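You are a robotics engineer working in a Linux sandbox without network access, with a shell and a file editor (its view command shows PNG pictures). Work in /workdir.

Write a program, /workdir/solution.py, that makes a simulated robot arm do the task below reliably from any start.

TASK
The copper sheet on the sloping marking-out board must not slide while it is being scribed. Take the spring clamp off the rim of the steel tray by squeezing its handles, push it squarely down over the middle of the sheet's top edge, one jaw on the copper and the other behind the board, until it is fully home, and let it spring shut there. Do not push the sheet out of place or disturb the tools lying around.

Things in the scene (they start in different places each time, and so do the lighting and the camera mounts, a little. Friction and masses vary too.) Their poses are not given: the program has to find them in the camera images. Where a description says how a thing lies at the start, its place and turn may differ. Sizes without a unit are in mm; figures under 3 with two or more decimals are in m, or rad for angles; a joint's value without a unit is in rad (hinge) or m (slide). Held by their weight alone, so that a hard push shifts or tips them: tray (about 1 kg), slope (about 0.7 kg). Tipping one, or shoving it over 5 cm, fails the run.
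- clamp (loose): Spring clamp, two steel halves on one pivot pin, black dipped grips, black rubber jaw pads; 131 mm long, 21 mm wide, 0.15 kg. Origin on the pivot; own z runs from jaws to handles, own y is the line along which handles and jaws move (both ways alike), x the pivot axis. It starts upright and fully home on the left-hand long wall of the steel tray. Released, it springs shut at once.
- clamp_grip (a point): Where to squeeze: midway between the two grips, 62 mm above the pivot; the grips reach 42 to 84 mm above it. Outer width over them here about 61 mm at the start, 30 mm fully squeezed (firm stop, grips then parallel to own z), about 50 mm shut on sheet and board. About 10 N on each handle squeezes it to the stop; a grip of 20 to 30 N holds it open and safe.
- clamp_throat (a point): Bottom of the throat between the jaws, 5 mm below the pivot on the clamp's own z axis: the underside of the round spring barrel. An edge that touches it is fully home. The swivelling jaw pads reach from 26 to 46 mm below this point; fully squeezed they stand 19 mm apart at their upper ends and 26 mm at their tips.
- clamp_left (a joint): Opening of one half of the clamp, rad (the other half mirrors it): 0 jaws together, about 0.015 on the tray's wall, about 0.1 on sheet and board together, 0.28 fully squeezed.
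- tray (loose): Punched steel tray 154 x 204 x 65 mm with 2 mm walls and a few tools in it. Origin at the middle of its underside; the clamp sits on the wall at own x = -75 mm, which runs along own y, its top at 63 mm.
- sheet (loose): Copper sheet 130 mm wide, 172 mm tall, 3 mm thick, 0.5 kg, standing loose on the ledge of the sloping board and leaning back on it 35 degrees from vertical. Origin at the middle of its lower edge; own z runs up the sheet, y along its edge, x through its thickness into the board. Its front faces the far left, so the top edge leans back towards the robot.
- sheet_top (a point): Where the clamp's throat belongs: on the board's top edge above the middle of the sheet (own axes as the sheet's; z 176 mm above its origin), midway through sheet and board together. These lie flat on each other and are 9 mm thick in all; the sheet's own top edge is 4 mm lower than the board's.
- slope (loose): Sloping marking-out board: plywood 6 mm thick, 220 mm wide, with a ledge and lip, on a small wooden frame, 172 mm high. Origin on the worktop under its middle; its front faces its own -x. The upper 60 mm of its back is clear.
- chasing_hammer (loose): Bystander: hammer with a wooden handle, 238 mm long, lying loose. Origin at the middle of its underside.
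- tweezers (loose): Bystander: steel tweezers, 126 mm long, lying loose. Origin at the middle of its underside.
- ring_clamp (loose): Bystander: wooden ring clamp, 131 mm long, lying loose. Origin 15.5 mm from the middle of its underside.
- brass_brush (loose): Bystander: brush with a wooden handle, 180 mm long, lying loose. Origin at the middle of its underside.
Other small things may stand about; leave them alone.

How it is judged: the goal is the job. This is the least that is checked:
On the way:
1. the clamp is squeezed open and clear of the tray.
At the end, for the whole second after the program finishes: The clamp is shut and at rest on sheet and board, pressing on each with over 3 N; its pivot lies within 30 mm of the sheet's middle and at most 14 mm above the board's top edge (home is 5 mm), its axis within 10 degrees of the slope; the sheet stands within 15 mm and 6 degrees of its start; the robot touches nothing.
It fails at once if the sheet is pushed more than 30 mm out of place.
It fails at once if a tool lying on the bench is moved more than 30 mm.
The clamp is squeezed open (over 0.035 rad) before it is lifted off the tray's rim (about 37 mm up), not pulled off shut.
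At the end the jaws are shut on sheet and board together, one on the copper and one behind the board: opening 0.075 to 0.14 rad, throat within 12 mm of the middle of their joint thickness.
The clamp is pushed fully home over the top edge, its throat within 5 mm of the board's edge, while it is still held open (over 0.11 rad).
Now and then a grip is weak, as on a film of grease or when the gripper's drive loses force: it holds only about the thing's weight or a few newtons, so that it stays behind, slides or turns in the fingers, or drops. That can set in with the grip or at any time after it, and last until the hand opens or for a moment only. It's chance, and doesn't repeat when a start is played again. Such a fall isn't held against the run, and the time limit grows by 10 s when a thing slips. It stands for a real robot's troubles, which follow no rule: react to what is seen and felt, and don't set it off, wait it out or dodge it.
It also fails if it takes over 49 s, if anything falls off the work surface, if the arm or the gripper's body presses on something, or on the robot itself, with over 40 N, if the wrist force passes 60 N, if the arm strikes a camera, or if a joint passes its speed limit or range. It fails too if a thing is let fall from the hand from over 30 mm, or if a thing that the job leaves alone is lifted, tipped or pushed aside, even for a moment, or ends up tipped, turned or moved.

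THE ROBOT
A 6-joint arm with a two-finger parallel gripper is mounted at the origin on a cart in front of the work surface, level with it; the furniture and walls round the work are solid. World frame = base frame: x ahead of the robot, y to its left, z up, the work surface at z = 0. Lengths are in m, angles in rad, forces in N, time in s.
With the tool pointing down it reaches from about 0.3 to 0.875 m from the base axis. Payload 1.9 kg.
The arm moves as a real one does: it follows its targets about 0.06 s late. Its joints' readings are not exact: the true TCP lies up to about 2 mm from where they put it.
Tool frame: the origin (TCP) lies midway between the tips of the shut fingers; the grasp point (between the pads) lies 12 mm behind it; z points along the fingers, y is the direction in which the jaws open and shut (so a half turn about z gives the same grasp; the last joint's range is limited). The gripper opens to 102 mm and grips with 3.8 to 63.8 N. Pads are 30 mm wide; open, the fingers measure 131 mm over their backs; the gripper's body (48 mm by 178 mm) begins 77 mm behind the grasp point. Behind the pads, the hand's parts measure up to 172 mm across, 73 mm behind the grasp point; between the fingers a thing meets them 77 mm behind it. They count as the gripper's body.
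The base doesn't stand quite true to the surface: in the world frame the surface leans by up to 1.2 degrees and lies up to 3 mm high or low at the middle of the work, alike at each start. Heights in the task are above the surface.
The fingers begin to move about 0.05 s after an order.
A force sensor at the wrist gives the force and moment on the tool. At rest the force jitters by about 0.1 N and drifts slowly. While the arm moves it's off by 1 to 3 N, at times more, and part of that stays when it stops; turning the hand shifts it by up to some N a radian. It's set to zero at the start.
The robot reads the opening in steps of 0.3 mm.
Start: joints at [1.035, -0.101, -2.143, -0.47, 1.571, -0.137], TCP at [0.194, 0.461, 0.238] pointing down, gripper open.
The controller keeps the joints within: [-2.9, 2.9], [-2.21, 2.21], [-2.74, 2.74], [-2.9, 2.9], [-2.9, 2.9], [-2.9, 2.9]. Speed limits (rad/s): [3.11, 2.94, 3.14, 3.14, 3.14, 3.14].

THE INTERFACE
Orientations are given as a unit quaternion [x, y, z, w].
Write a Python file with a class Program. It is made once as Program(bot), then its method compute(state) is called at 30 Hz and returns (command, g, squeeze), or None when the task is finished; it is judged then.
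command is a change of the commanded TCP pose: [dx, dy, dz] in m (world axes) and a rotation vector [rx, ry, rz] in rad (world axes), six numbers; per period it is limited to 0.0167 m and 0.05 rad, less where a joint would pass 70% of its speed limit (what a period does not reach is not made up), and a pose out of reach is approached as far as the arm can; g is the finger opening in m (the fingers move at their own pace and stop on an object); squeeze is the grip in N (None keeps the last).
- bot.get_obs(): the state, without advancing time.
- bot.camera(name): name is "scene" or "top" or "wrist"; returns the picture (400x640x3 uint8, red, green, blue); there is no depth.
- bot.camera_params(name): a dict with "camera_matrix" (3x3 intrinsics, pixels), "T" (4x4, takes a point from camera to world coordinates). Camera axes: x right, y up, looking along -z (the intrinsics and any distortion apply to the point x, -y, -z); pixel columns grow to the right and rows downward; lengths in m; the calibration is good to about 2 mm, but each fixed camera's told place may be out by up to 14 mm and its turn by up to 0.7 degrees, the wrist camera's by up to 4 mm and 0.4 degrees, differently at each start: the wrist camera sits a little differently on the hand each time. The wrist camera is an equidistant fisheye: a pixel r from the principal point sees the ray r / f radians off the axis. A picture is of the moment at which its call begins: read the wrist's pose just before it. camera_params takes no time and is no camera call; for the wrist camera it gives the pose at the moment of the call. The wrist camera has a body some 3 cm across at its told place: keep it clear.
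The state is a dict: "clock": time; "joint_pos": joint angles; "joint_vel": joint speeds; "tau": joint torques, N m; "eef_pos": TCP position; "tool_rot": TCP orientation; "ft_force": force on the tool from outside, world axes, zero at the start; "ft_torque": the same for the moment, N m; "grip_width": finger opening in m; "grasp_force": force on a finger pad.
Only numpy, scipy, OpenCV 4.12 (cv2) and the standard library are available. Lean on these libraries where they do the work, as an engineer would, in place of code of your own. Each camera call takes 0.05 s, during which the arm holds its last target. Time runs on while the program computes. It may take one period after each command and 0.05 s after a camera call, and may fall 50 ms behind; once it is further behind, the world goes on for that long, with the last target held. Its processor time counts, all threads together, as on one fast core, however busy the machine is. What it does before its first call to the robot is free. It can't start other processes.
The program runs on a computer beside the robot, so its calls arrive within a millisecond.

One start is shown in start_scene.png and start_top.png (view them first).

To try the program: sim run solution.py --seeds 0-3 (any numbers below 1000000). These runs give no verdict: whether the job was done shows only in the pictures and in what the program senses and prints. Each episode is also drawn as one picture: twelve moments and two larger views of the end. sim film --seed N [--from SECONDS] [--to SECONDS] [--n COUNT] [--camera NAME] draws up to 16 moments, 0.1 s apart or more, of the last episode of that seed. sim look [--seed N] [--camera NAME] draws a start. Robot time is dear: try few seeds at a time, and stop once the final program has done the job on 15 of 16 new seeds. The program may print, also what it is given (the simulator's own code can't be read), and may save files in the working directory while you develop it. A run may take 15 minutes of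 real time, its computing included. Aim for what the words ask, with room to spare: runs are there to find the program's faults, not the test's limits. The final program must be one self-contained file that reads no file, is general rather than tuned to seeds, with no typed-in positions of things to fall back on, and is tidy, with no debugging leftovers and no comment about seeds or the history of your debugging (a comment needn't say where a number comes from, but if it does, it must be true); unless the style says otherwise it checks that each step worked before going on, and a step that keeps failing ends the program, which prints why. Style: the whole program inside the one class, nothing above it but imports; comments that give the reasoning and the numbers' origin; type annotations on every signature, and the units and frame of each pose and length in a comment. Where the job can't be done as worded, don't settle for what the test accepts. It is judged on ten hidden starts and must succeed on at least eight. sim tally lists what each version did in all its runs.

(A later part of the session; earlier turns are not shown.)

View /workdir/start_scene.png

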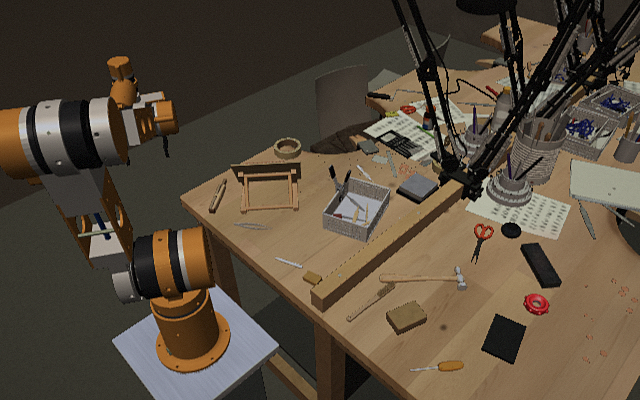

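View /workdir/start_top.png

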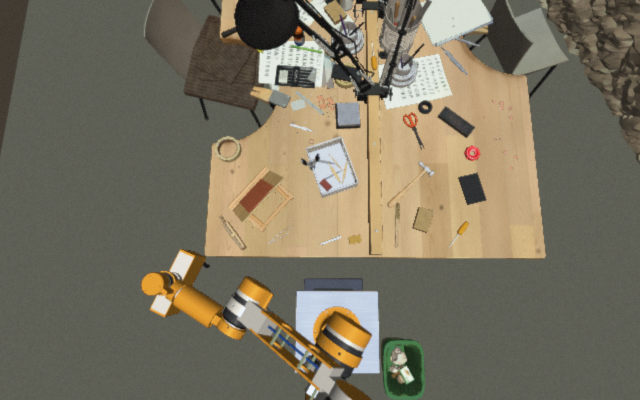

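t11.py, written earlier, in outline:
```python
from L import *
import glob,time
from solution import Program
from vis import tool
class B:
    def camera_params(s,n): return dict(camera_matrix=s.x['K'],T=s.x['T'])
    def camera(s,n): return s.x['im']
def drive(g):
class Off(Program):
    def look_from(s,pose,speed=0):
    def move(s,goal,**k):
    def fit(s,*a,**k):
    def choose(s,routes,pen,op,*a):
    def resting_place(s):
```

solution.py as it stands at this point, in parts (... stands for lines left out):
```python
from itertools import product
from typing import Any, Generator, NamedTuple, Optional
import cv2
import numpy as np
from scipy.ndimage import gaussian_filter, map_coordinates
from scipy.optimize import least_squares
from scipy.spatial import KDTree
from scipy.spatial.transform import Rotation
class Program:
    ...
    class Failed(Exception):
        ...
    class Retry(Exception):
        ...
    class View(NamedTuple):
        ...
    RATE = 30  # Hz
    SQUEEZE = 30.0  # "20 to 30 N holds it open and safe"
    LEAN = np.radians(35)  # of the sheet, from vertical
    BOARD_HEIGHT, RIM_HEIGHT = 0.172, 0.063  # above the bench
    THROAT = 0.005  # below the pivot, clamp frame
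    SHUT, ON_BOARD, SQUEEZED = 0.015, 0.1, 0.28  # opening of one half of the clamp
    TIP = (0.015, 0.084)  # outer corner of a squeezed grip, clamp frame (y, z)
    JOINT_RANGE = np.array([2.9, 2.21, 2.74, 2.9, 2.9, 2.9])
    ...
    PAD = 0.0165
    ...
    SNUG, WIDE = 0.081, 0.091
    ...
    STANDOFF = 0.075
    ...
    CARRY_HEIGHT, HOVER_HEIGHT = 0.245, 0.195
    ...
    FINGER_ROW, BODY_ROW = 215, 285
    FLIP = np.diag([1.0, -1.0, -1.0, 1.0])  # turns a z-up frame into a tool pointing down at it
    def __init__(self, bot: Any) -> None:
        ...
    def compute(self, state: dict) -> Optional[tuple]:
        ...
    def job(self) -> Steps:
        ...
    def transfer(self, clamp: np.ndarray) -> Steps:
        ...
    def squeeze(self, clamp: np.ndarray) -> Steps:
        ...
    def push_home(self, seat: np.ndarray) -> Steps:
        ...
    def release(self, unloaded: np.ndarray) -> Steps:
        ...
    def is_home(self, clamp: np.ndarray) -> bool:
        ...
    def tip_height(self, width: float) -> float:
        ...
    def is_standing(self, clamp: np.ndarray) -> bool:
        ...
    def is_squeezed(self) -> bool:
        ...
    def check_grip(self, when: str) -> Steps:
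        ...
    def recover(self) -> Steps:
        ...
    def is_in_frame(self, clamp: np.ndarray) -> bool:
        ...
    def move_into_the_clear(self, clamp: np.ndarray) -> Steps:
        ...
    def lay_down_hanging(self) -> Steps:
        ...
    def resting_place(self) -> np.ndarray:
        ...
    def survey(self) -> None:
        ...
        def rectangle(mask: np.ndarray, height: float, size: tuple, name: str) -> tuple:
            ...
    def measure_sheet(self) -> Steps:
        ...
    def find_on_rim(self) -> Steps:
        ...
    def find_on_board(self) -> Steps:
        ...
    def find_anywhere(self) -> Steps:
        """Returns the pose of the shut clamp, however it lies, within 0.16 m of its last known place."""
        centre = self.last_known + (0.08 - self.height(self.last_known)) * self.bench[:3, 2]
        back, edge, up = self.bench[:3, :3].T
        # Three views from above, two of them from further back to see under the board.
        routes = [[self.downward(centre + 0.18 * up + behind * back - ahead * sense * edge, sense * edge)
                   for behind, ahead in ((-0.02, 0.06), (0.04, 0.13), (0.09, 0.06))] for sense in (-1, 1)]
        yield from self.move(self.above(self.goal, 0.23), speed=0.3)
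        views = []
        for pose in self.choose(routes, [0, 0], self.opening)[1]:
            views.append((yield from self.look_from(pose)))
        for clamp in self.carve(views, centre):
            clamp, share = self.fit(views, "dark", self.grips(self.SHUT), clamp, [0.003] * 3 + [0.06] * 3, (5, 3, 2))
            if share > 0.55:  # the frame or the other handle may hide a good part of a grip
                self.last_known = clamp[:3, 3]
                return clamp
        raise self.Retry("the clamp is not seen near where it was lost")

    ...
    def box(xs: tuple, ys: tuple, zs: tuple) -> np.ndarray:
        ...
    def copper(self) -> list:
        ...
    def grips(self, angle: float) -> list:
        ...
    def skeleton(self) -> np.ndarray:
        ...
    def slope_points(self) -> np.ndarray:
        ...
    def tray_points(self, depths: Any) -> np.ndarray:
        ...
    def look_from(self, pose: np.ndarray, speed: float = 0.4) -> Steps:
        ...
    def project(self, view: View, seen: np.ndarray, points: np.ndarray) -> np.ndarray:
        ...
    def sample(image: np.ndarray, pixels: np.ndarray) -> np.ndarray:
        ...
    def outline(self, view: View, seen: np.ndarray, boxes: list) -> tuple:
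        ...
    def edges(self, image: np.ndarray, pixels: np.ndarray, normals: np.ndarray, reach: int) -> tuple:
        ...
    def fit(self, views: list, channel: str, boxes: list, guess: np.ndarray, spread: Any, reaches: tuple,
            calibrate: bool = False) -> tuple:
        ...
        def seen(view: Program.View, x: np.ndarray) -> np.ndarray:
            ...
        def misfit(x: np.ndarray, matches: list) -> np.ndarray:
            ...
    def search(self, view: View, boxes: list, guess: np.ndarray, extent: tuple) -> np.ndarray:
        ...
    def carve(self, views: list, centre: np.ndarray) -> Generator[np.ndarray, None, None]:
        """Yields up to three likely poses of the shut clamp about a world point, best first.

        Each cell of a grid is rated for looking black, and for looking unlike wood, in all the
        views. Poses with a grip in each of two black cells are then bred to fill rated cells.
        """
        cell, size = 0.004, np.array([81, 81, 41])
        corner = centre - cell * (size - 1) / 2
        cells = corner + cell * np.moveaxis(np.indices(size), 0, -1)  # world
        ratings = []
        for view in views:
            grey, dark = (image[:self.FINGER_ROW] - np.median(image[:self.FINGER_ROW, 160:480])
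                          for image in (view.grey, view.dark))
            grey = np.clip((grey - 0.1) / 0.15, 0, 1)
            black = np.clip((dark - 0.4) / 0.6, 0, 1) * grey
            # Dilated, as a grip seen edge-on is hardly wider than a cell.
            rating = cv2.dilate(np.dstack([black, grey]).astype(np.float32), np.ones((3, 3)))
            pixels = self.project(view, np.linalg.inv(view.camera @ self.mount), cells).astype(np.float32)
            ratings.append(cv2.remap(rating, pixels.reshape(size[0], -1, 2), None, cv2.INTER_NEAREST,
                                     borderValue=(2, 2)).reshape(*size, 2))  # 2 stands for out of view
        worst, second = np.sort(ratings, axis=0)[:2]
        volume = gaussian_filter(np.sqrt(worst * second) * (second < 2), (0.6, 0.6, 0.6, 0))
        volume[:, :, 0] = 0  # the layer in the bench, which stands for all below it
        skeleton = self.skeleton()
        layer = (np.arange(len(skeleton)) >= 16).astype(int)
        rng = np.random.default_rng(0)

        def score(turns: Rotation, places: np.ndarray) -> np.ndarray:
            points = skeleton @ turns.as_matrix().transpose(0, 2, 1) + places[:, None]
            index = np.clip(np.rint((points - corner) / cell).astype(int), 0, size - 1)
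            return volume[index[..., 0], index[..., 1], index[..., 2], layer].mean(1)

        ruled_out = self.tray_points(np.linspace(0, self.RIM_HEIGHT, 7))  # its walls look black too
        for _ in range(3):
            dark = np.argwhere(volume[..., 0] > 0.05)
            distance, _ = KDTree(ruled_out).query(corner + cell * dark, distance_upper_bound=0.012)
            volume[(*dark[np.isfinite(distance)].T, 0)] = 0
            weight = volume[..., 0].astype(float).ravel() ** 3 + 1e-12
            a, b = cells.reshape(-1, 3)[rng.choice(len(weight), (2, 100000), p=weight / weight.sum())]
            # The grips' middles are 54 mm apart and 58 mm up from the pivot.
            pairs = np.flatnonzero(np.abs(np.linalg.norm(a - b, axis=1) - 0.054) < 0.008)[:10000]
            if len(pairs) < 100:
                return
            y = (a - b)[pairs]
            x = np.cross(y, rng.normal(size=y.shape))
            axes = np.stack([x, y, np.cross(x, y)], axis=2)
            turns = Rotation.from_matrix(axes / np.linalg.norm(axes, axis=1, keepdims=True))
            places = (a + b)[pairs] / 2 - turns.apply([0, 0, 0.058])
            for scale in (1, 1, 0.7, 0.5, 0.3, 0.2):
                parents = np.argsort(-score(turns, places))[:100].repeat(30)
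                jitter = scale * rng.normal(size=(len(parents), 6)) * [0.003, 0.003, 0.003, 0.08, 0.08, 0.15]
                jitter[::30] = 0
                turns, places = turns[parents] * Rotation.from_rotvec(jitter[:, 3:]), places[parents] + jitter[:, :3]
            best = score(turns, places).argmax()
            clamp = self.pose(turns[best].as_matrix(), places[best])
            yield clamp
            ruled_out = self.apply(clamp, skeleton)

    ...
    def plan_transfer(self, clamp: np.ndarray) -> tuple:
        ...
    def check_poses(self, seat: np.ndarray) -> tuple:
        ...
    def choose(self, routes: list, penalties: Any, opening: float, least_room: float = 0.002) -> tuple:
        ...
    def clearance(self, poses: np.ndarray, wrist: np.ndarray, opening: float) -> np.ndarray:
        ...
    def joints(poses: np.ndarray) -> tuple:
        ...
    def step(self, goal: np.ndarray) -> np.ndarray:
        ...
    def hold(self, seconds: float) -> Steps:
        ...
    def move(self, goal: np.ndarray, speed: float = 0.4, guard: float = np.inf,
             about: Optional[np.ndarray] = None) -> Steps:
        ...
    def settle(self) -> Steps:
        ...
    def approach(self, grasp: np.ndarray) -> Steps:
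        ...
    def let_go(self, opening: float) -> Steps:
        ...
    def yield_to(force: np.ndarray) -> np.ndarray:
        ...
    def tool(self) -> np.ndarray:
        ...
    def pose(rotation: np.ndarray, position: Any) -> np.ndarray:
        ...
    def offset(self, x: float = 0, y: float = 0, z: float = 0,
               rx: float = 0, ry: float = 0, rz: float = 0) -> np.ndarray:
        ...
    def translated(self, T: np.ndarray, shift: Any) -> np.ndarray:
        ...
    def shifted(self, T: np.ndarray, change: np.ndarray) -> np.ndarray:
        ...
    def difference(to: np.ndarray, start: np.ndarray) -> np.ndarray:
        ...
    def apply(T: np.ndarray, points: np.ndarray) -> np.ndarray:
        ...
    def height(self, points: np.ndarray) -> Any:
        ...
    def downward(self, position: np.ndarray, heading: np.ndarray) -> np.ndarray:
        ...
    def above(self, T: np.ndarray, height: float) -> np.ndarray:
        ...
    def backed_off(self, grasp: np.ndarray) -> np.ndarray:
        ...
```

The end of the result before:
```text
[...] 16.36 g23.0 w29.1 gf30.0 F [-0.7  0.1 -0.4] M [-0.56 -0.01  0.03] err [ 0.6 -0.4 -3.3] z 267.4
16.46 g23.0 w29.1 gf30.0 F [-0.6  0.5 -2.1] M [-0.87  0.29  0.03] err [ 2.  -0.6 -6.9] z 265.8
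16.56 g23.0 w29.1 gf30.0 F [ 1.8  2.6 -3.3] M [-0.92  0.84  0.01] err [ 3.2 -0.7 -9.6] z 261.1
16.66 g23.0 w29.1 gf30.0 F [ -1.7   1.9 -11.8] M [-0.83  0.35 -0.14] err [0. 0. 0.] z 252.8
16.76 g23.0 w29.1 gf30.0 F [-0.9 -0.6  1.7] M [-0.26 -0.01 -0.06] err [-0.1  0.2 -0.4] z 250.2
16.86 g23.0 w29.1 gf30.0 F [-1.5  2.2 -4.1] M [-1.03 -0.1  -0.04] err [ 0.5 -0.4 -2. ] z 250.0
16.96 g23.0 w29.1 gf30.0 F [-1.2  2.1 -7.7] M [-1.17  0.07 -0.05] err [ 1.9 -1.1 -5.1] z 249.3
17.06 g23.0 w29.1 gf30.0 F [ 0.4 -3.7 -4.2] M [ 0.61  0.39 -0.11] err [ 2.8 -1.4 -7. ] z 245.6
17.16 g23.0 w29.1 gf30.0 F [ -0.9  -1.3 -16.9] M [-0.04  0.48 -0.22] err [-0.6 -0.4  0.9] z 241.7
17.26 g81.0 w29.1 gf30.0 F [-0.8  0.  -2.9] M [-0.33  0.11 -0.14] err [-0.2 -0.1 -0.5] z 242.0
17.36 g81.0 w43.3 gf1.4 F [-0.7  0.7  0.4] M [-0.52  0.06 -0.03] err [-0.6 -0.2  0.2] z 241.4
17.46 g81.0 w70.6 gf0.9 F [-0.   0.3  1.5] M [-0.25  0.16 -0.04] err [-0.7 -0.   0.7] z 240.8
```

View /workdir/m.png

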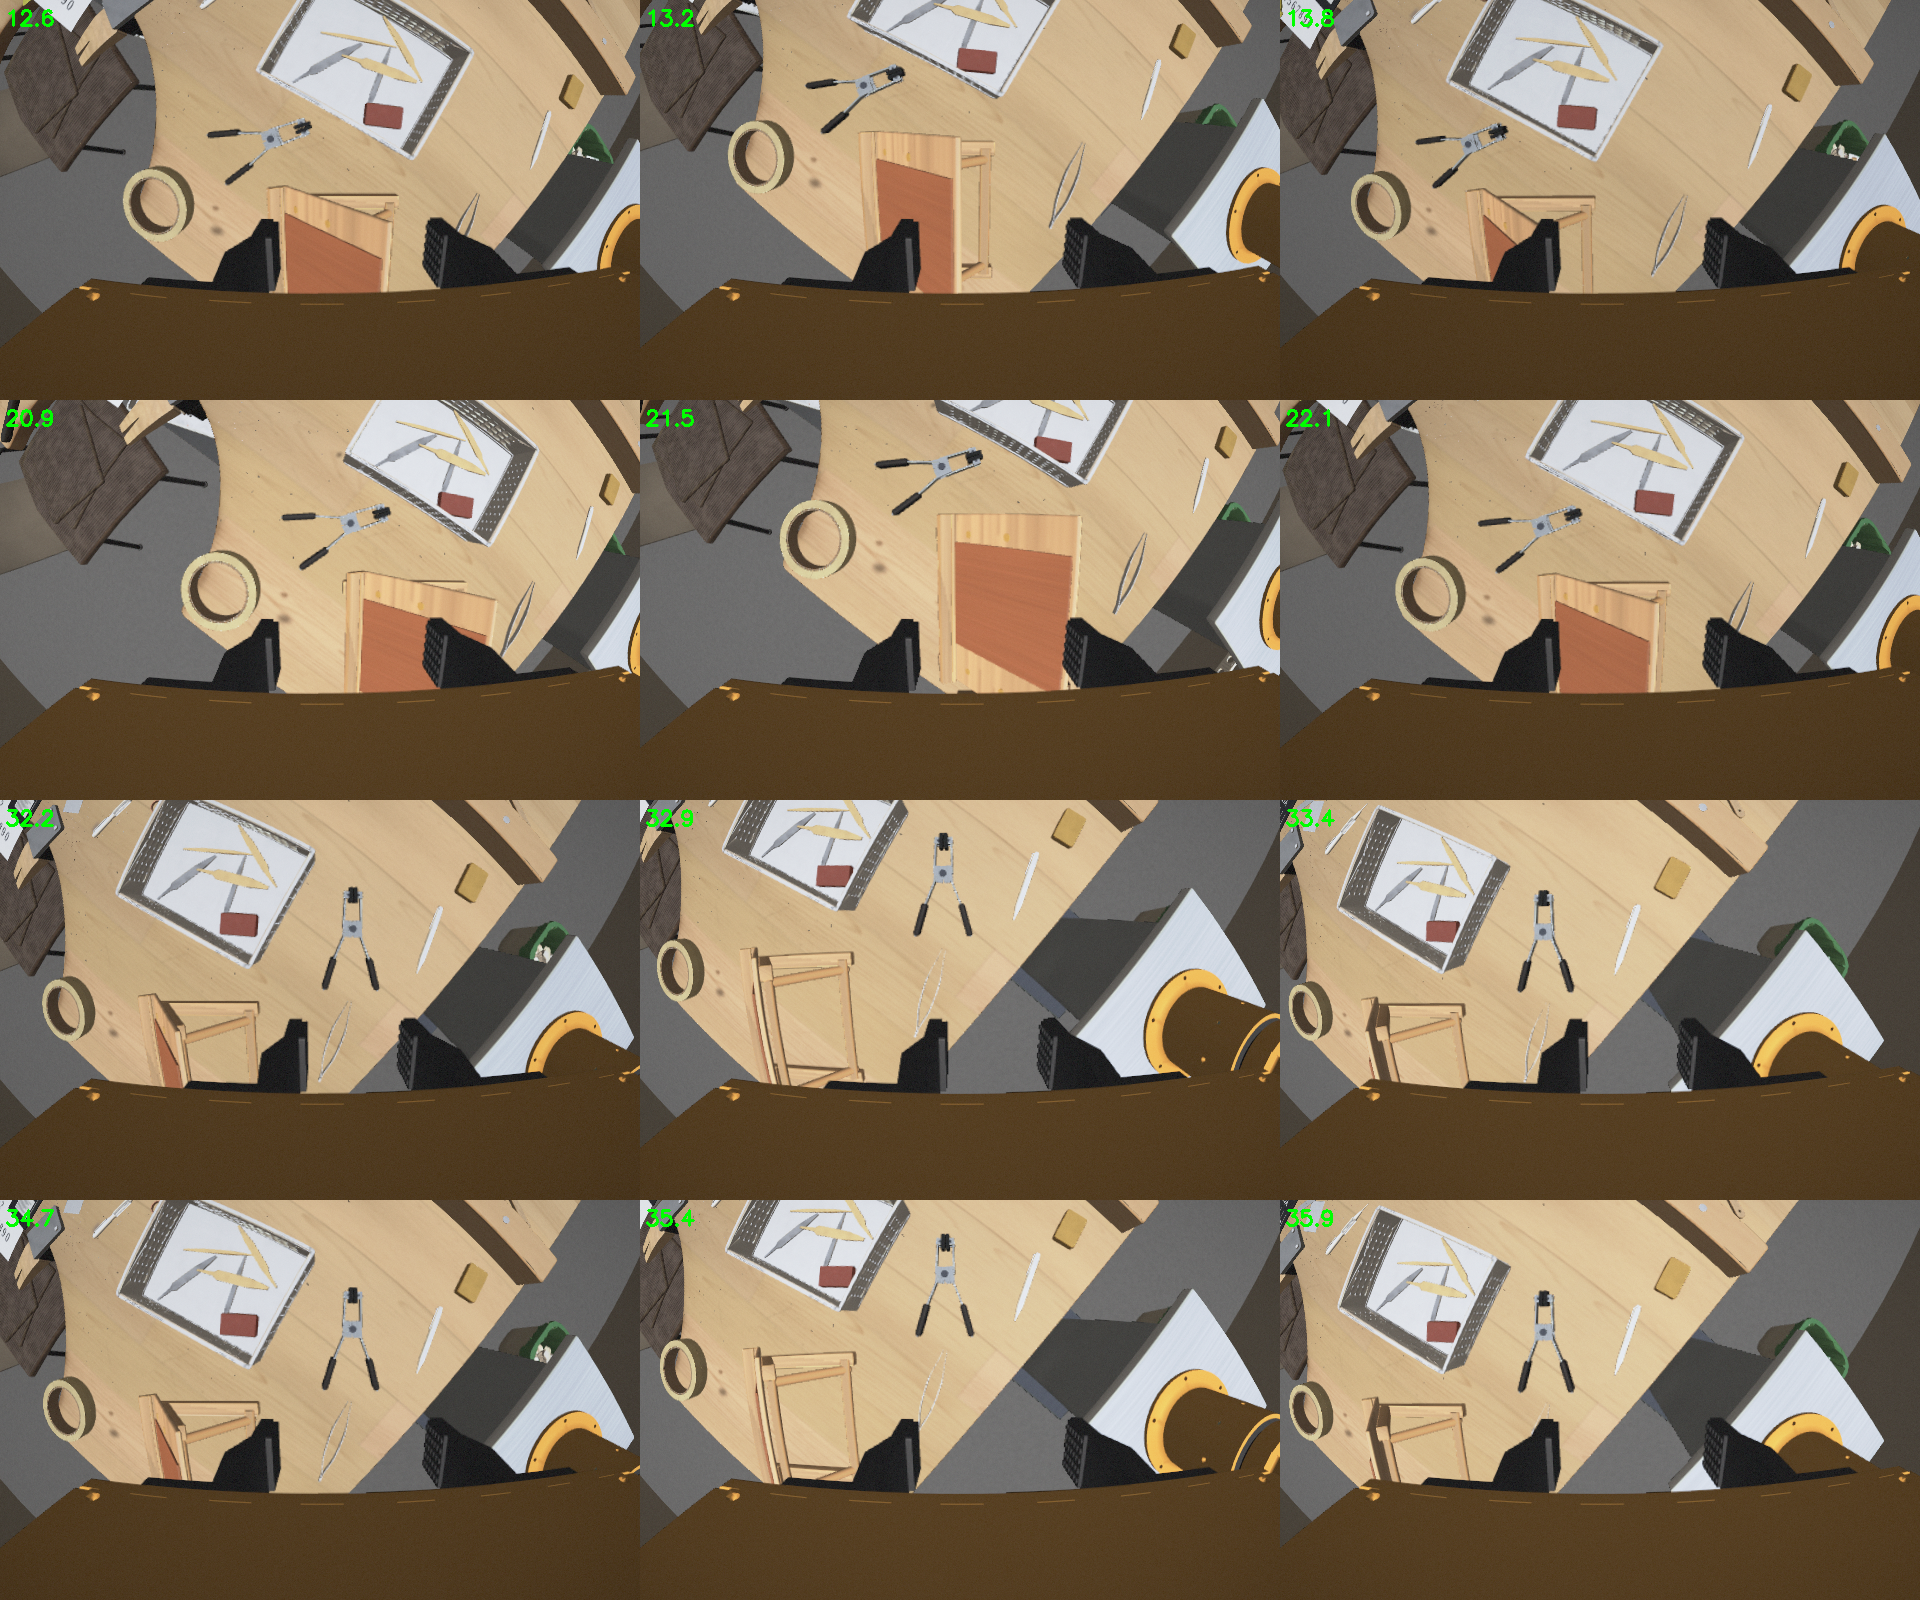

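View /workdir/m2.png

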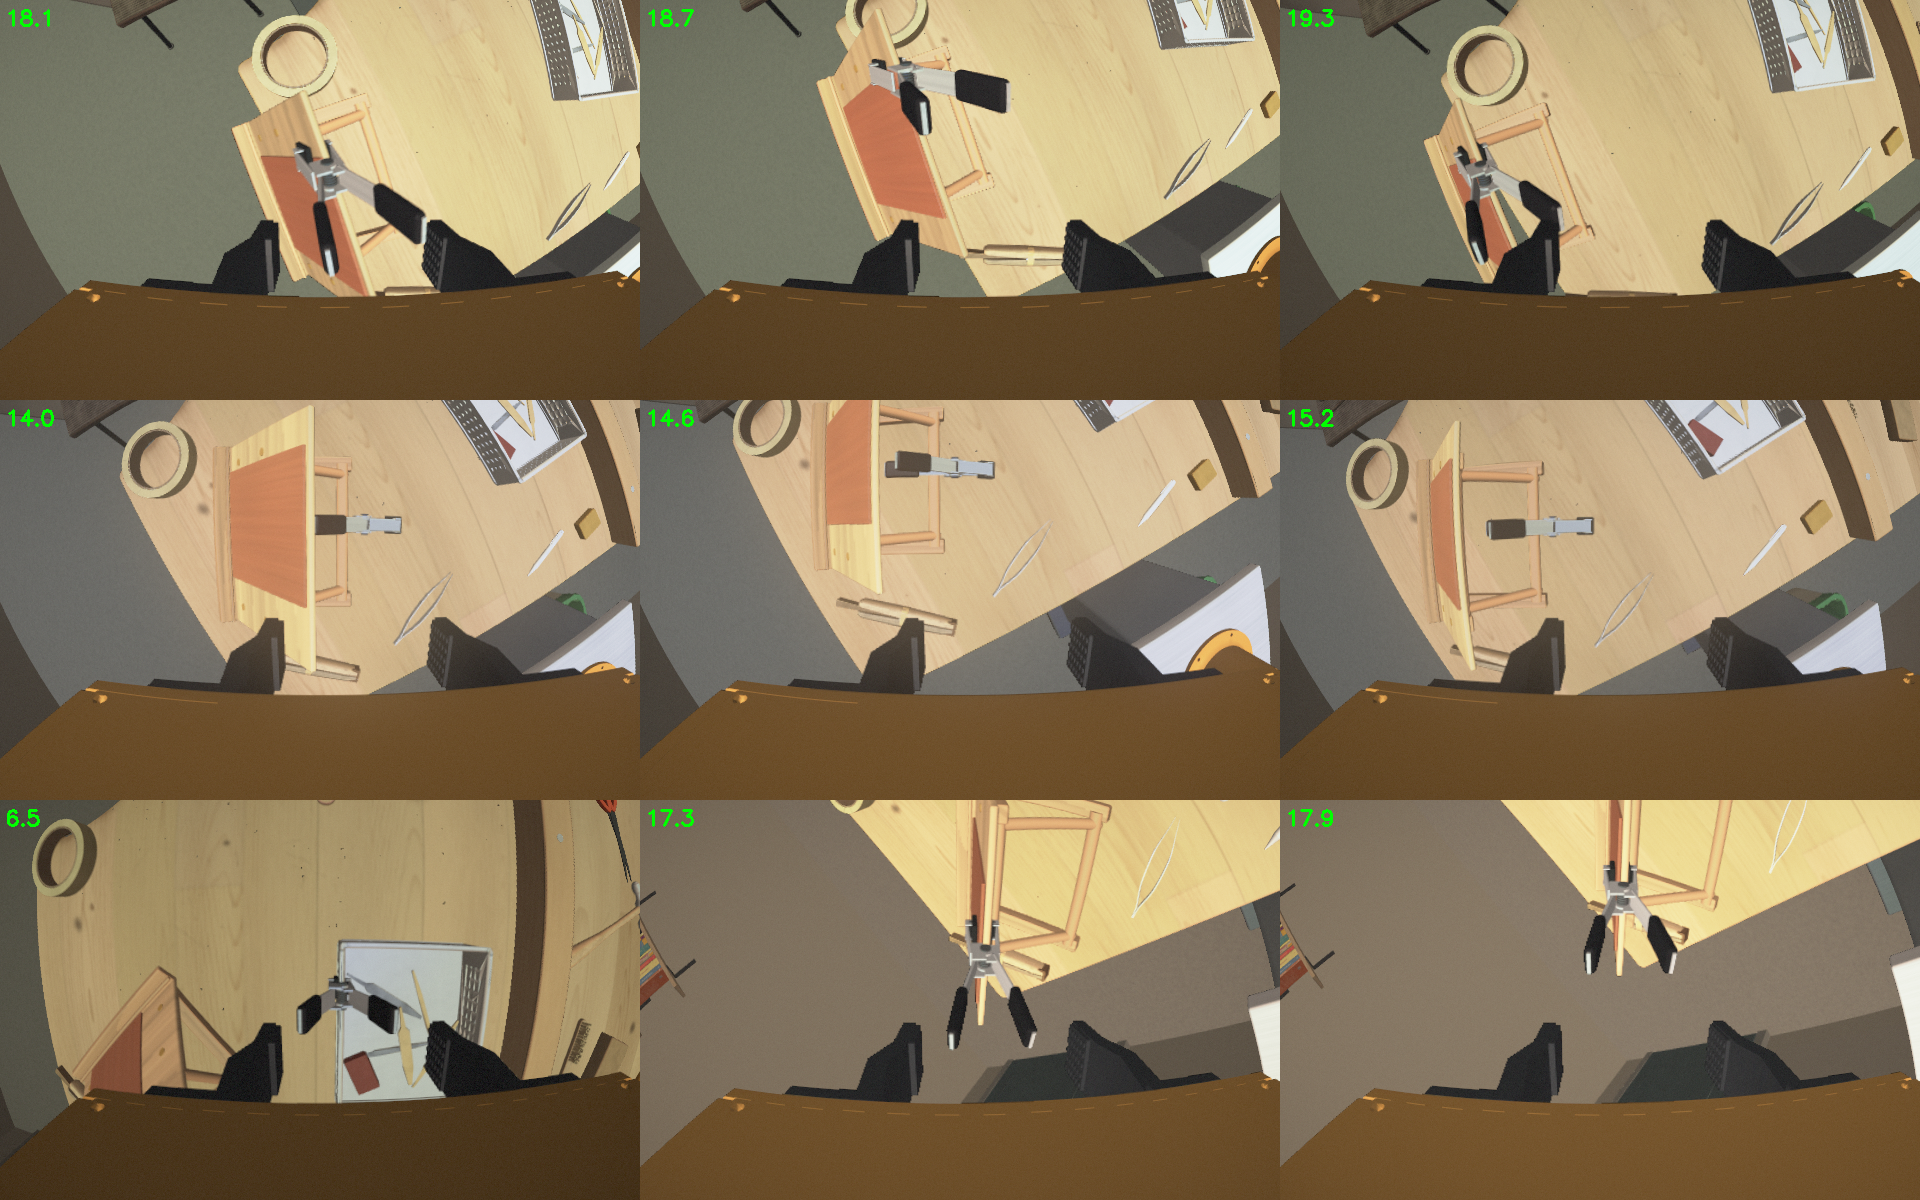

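```bash
cd /workdir; python3 - <<'E'
s=open('solution.py').read()
def rep(a,b,n=1):
    global s
    assert s.count(a)==n,(a,s.count(a))
    s=s.replace(a,b)
rep("""        for clamp in self.carve(views, centre):
            clamp, share = self.fit(views, "dark", self.grips(self.SHUT), clamp, [0.003] * 3 + [0.06] * 3, (5, 3, 2))
""","""        # The steel body (24 by 18 mm in wrist pictures) is fitted too, as the grips alone are too
        # short to show the slant. It stands out from wood by being grey rather than dark.
        shape = [*self.grips(self.SHUT), self.box((-0.009, 0.009), (-0.012, 0.012), (-0.048, 0))]
        blended = [view._replace(dark=view.dark + view.grey) for view in views]
        for clamp in self.carve(views, centre):
            clamp, share = self.fit(blended, "dark", shape, clamp, [0.005] * 3 + [0.1] * 3, (6, 4, 3, 2))
""")
rep("""            grey, dark = (image[:self.FINGER_ROW] - np.median(image[:self.FINGER_ROW, 160:480])
                          for image in (view.grey, view.dark))
            grey = np.clip((grey - 0.1) / 0.15, 0, 1)
            black = np.clip((dark - 0.4) / 0.6, 0, 1) * grey
""","""            grey, dark = view.grey[:self.FINGER_ROW], view.dark[:self.FINGER_ROW]
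            grey = np.clip((grey - np.percentile(grey, 25) - 0.12) / 0.15, 0, 1)  # against the wood
            # Only dark patches narrower than 35 pixels count, which leaves out floor and furniture.
            black = np.clip((cv2.morphologyEx(dark, cv2.MORPH_TOPHAT, np.ones((35, 35))) - 0.3) / 0.5, 0, 1) * grey
""")
rep("""        volume[:, :, 0] = 0  # the layer in the bench, which stands for all below it
""","")
rep("""            index = np.clip(np.rint((points - corner) / cell).astype(int), 0, size - 1)
            return volume[index[..., 0], index[..., 1], index[..., 2], layer].mean(1)
""","""            index = np.rint((points - corner) / cell).astype(int)
            inside = np.all((index >= 0) & (index < size), axis=2)
            filled = volume[(*np.moveaxis(index * inside[..., None], -1, 0), layer)] * inside
            # Lying, leaning or back on the rim, some part of it is within 30 mm of the bench.
            return filled.mean(1) * (np.abs(self.height(points).min(1) - 0.015) < 0.015)
""")
open('solution.py','w').write(s)
E
cat > t13.py <<'E'
from t11 import *
cases=[(fs[7],[-2,-1,-1]),(fs[8],[-2,-1,-1]),(fs[9],[-2,-1,-1])]+[('d/r_21979380.pkl',[k,k+1,k+2]) for k in(6,9,12,15)]+[('d/r_21996606.pkl',[6,7,8]),(fs[0],[3,4,5]),(fs[3],[2,4,5])]
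cases+=eval(open('more.txt').read())
out=[]
for f,idx in cases:
    P,C,i=setup(f);P.verb=0;P.q=[i[k] for k in idx];P.shares=[]
    if idx[0]<0: P.last_known=i[-2]['st']['eef_pos']+[.04,0,0]
    elif idx[0]>5:
        T=tool(i[idx[0]]);P.last_known=T[:3,3]+.02*P.bench[:3,0]+.06*T[:3,0]
    t=time.time()
    try: C=drive(P.find_anywhere());print(f,C[:2,3],round(P.height(C[:3,3]),4),(P.bench[:3,2]@C[:3,:3]).round(2),P.shares,round(time.time()-t,2),P.is_in_frame(C))
    except P.Retry as e: print(f,e,P.shares)
    row=[]
    for k in (idx[0],idx[-1]):
        P.q=[i[k]];v=drive(P.look_from(np.eye(4)));seen=np.linalg.inv(v.camera@P.mount)@C
        im=cv2.resize(i[k]['im'][...,::-1],None,fx=3,fy=3,interpolation=cv2.INTER_CUBIC)
        uv=P.project(v,seen,P.outline(v,seen,[*P.grips(.015),P.box((-0.009, 0.009), (-0.012, 0.012), (-0.048, 0))])[0])
        for u in uv: cv2.circle(im,(int(u[0]*3+1),int(u[1]*3+1)),2,(0,255,0),-1)
        row.append(cv2.getRectSubPix(im,(380,380),tuple(uv.mean(0)*3)))
    out.append(np.vstack(row))
out=out[-10:];cv2.imwrite('m.png',np.vstack([np.hstack(out[:5]),np.hstack(out[5:])]))
P,C,i=setup('d/r_21974806.pkl');P.q=i[-2:];C=drive(P.find_on_board());print(np.linalg.inv(P.sheet)@C)
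E
echo '[]' > more.txt; python3 t13.py
```

View /workdir/m.png

```text
d/r_21857770.pkl [0.5039 0.263 ] 0.0375 [ 0.41  0.18 -0.89] [0.61] 0.53 True
d/r_21862060.pkl [0.4963 0.2664] 0.0876 [-0.03 -0.23 -0.97] [0.73] 0.45 True
d/r_21866355.pkl [0.4655 0.2729] 0.0298 [0.   0.91 0.42] [0.88] 0.49 True
d/r_21979380.pkl [0.6419 0.2793] 0.0122 [ 1.    0.06 -0.04] [0.97] 0.46 False
d/r_21979380.pkl [0.6417 0.2781] 0.0098 [ 0.99 -0.04  0.14] [0.95] 0.5 False
d/r_21979380.pkl [0.4363 0.0809] 0.0093 [0.99 0.03 0.11] [0.94] 0.49 False
d/r_21979380.pkl [0.4363 0.0809] 0.0091 [0.99 0.02 0.11] [0.96] 0.52 False
d/r_21996606.pkl [0.5063 0.2628] 0.0331 [-0.01 -0.93  0.37] [0.42, 0.69] 0.84 True
d/r_21798540.pkl [0.5711 0.1174] 0.069 [0.02 0.01 1.  ] [0.93] 0.59 False
d/r_21816173.pkl [ 0.6868 -0.0318] 0.0754 [-0.5  -0.46  0.73] [0.65] 0.63 False
[[-0.022  -0.9995 -0.0226  0.0013]
 [ 0.9953 -0.024   0.0942 -0.0034]
 [-0.0947 -0.0204  0.9953  0.0064]
 [ 0.      0.      0.      1.    ]]
```

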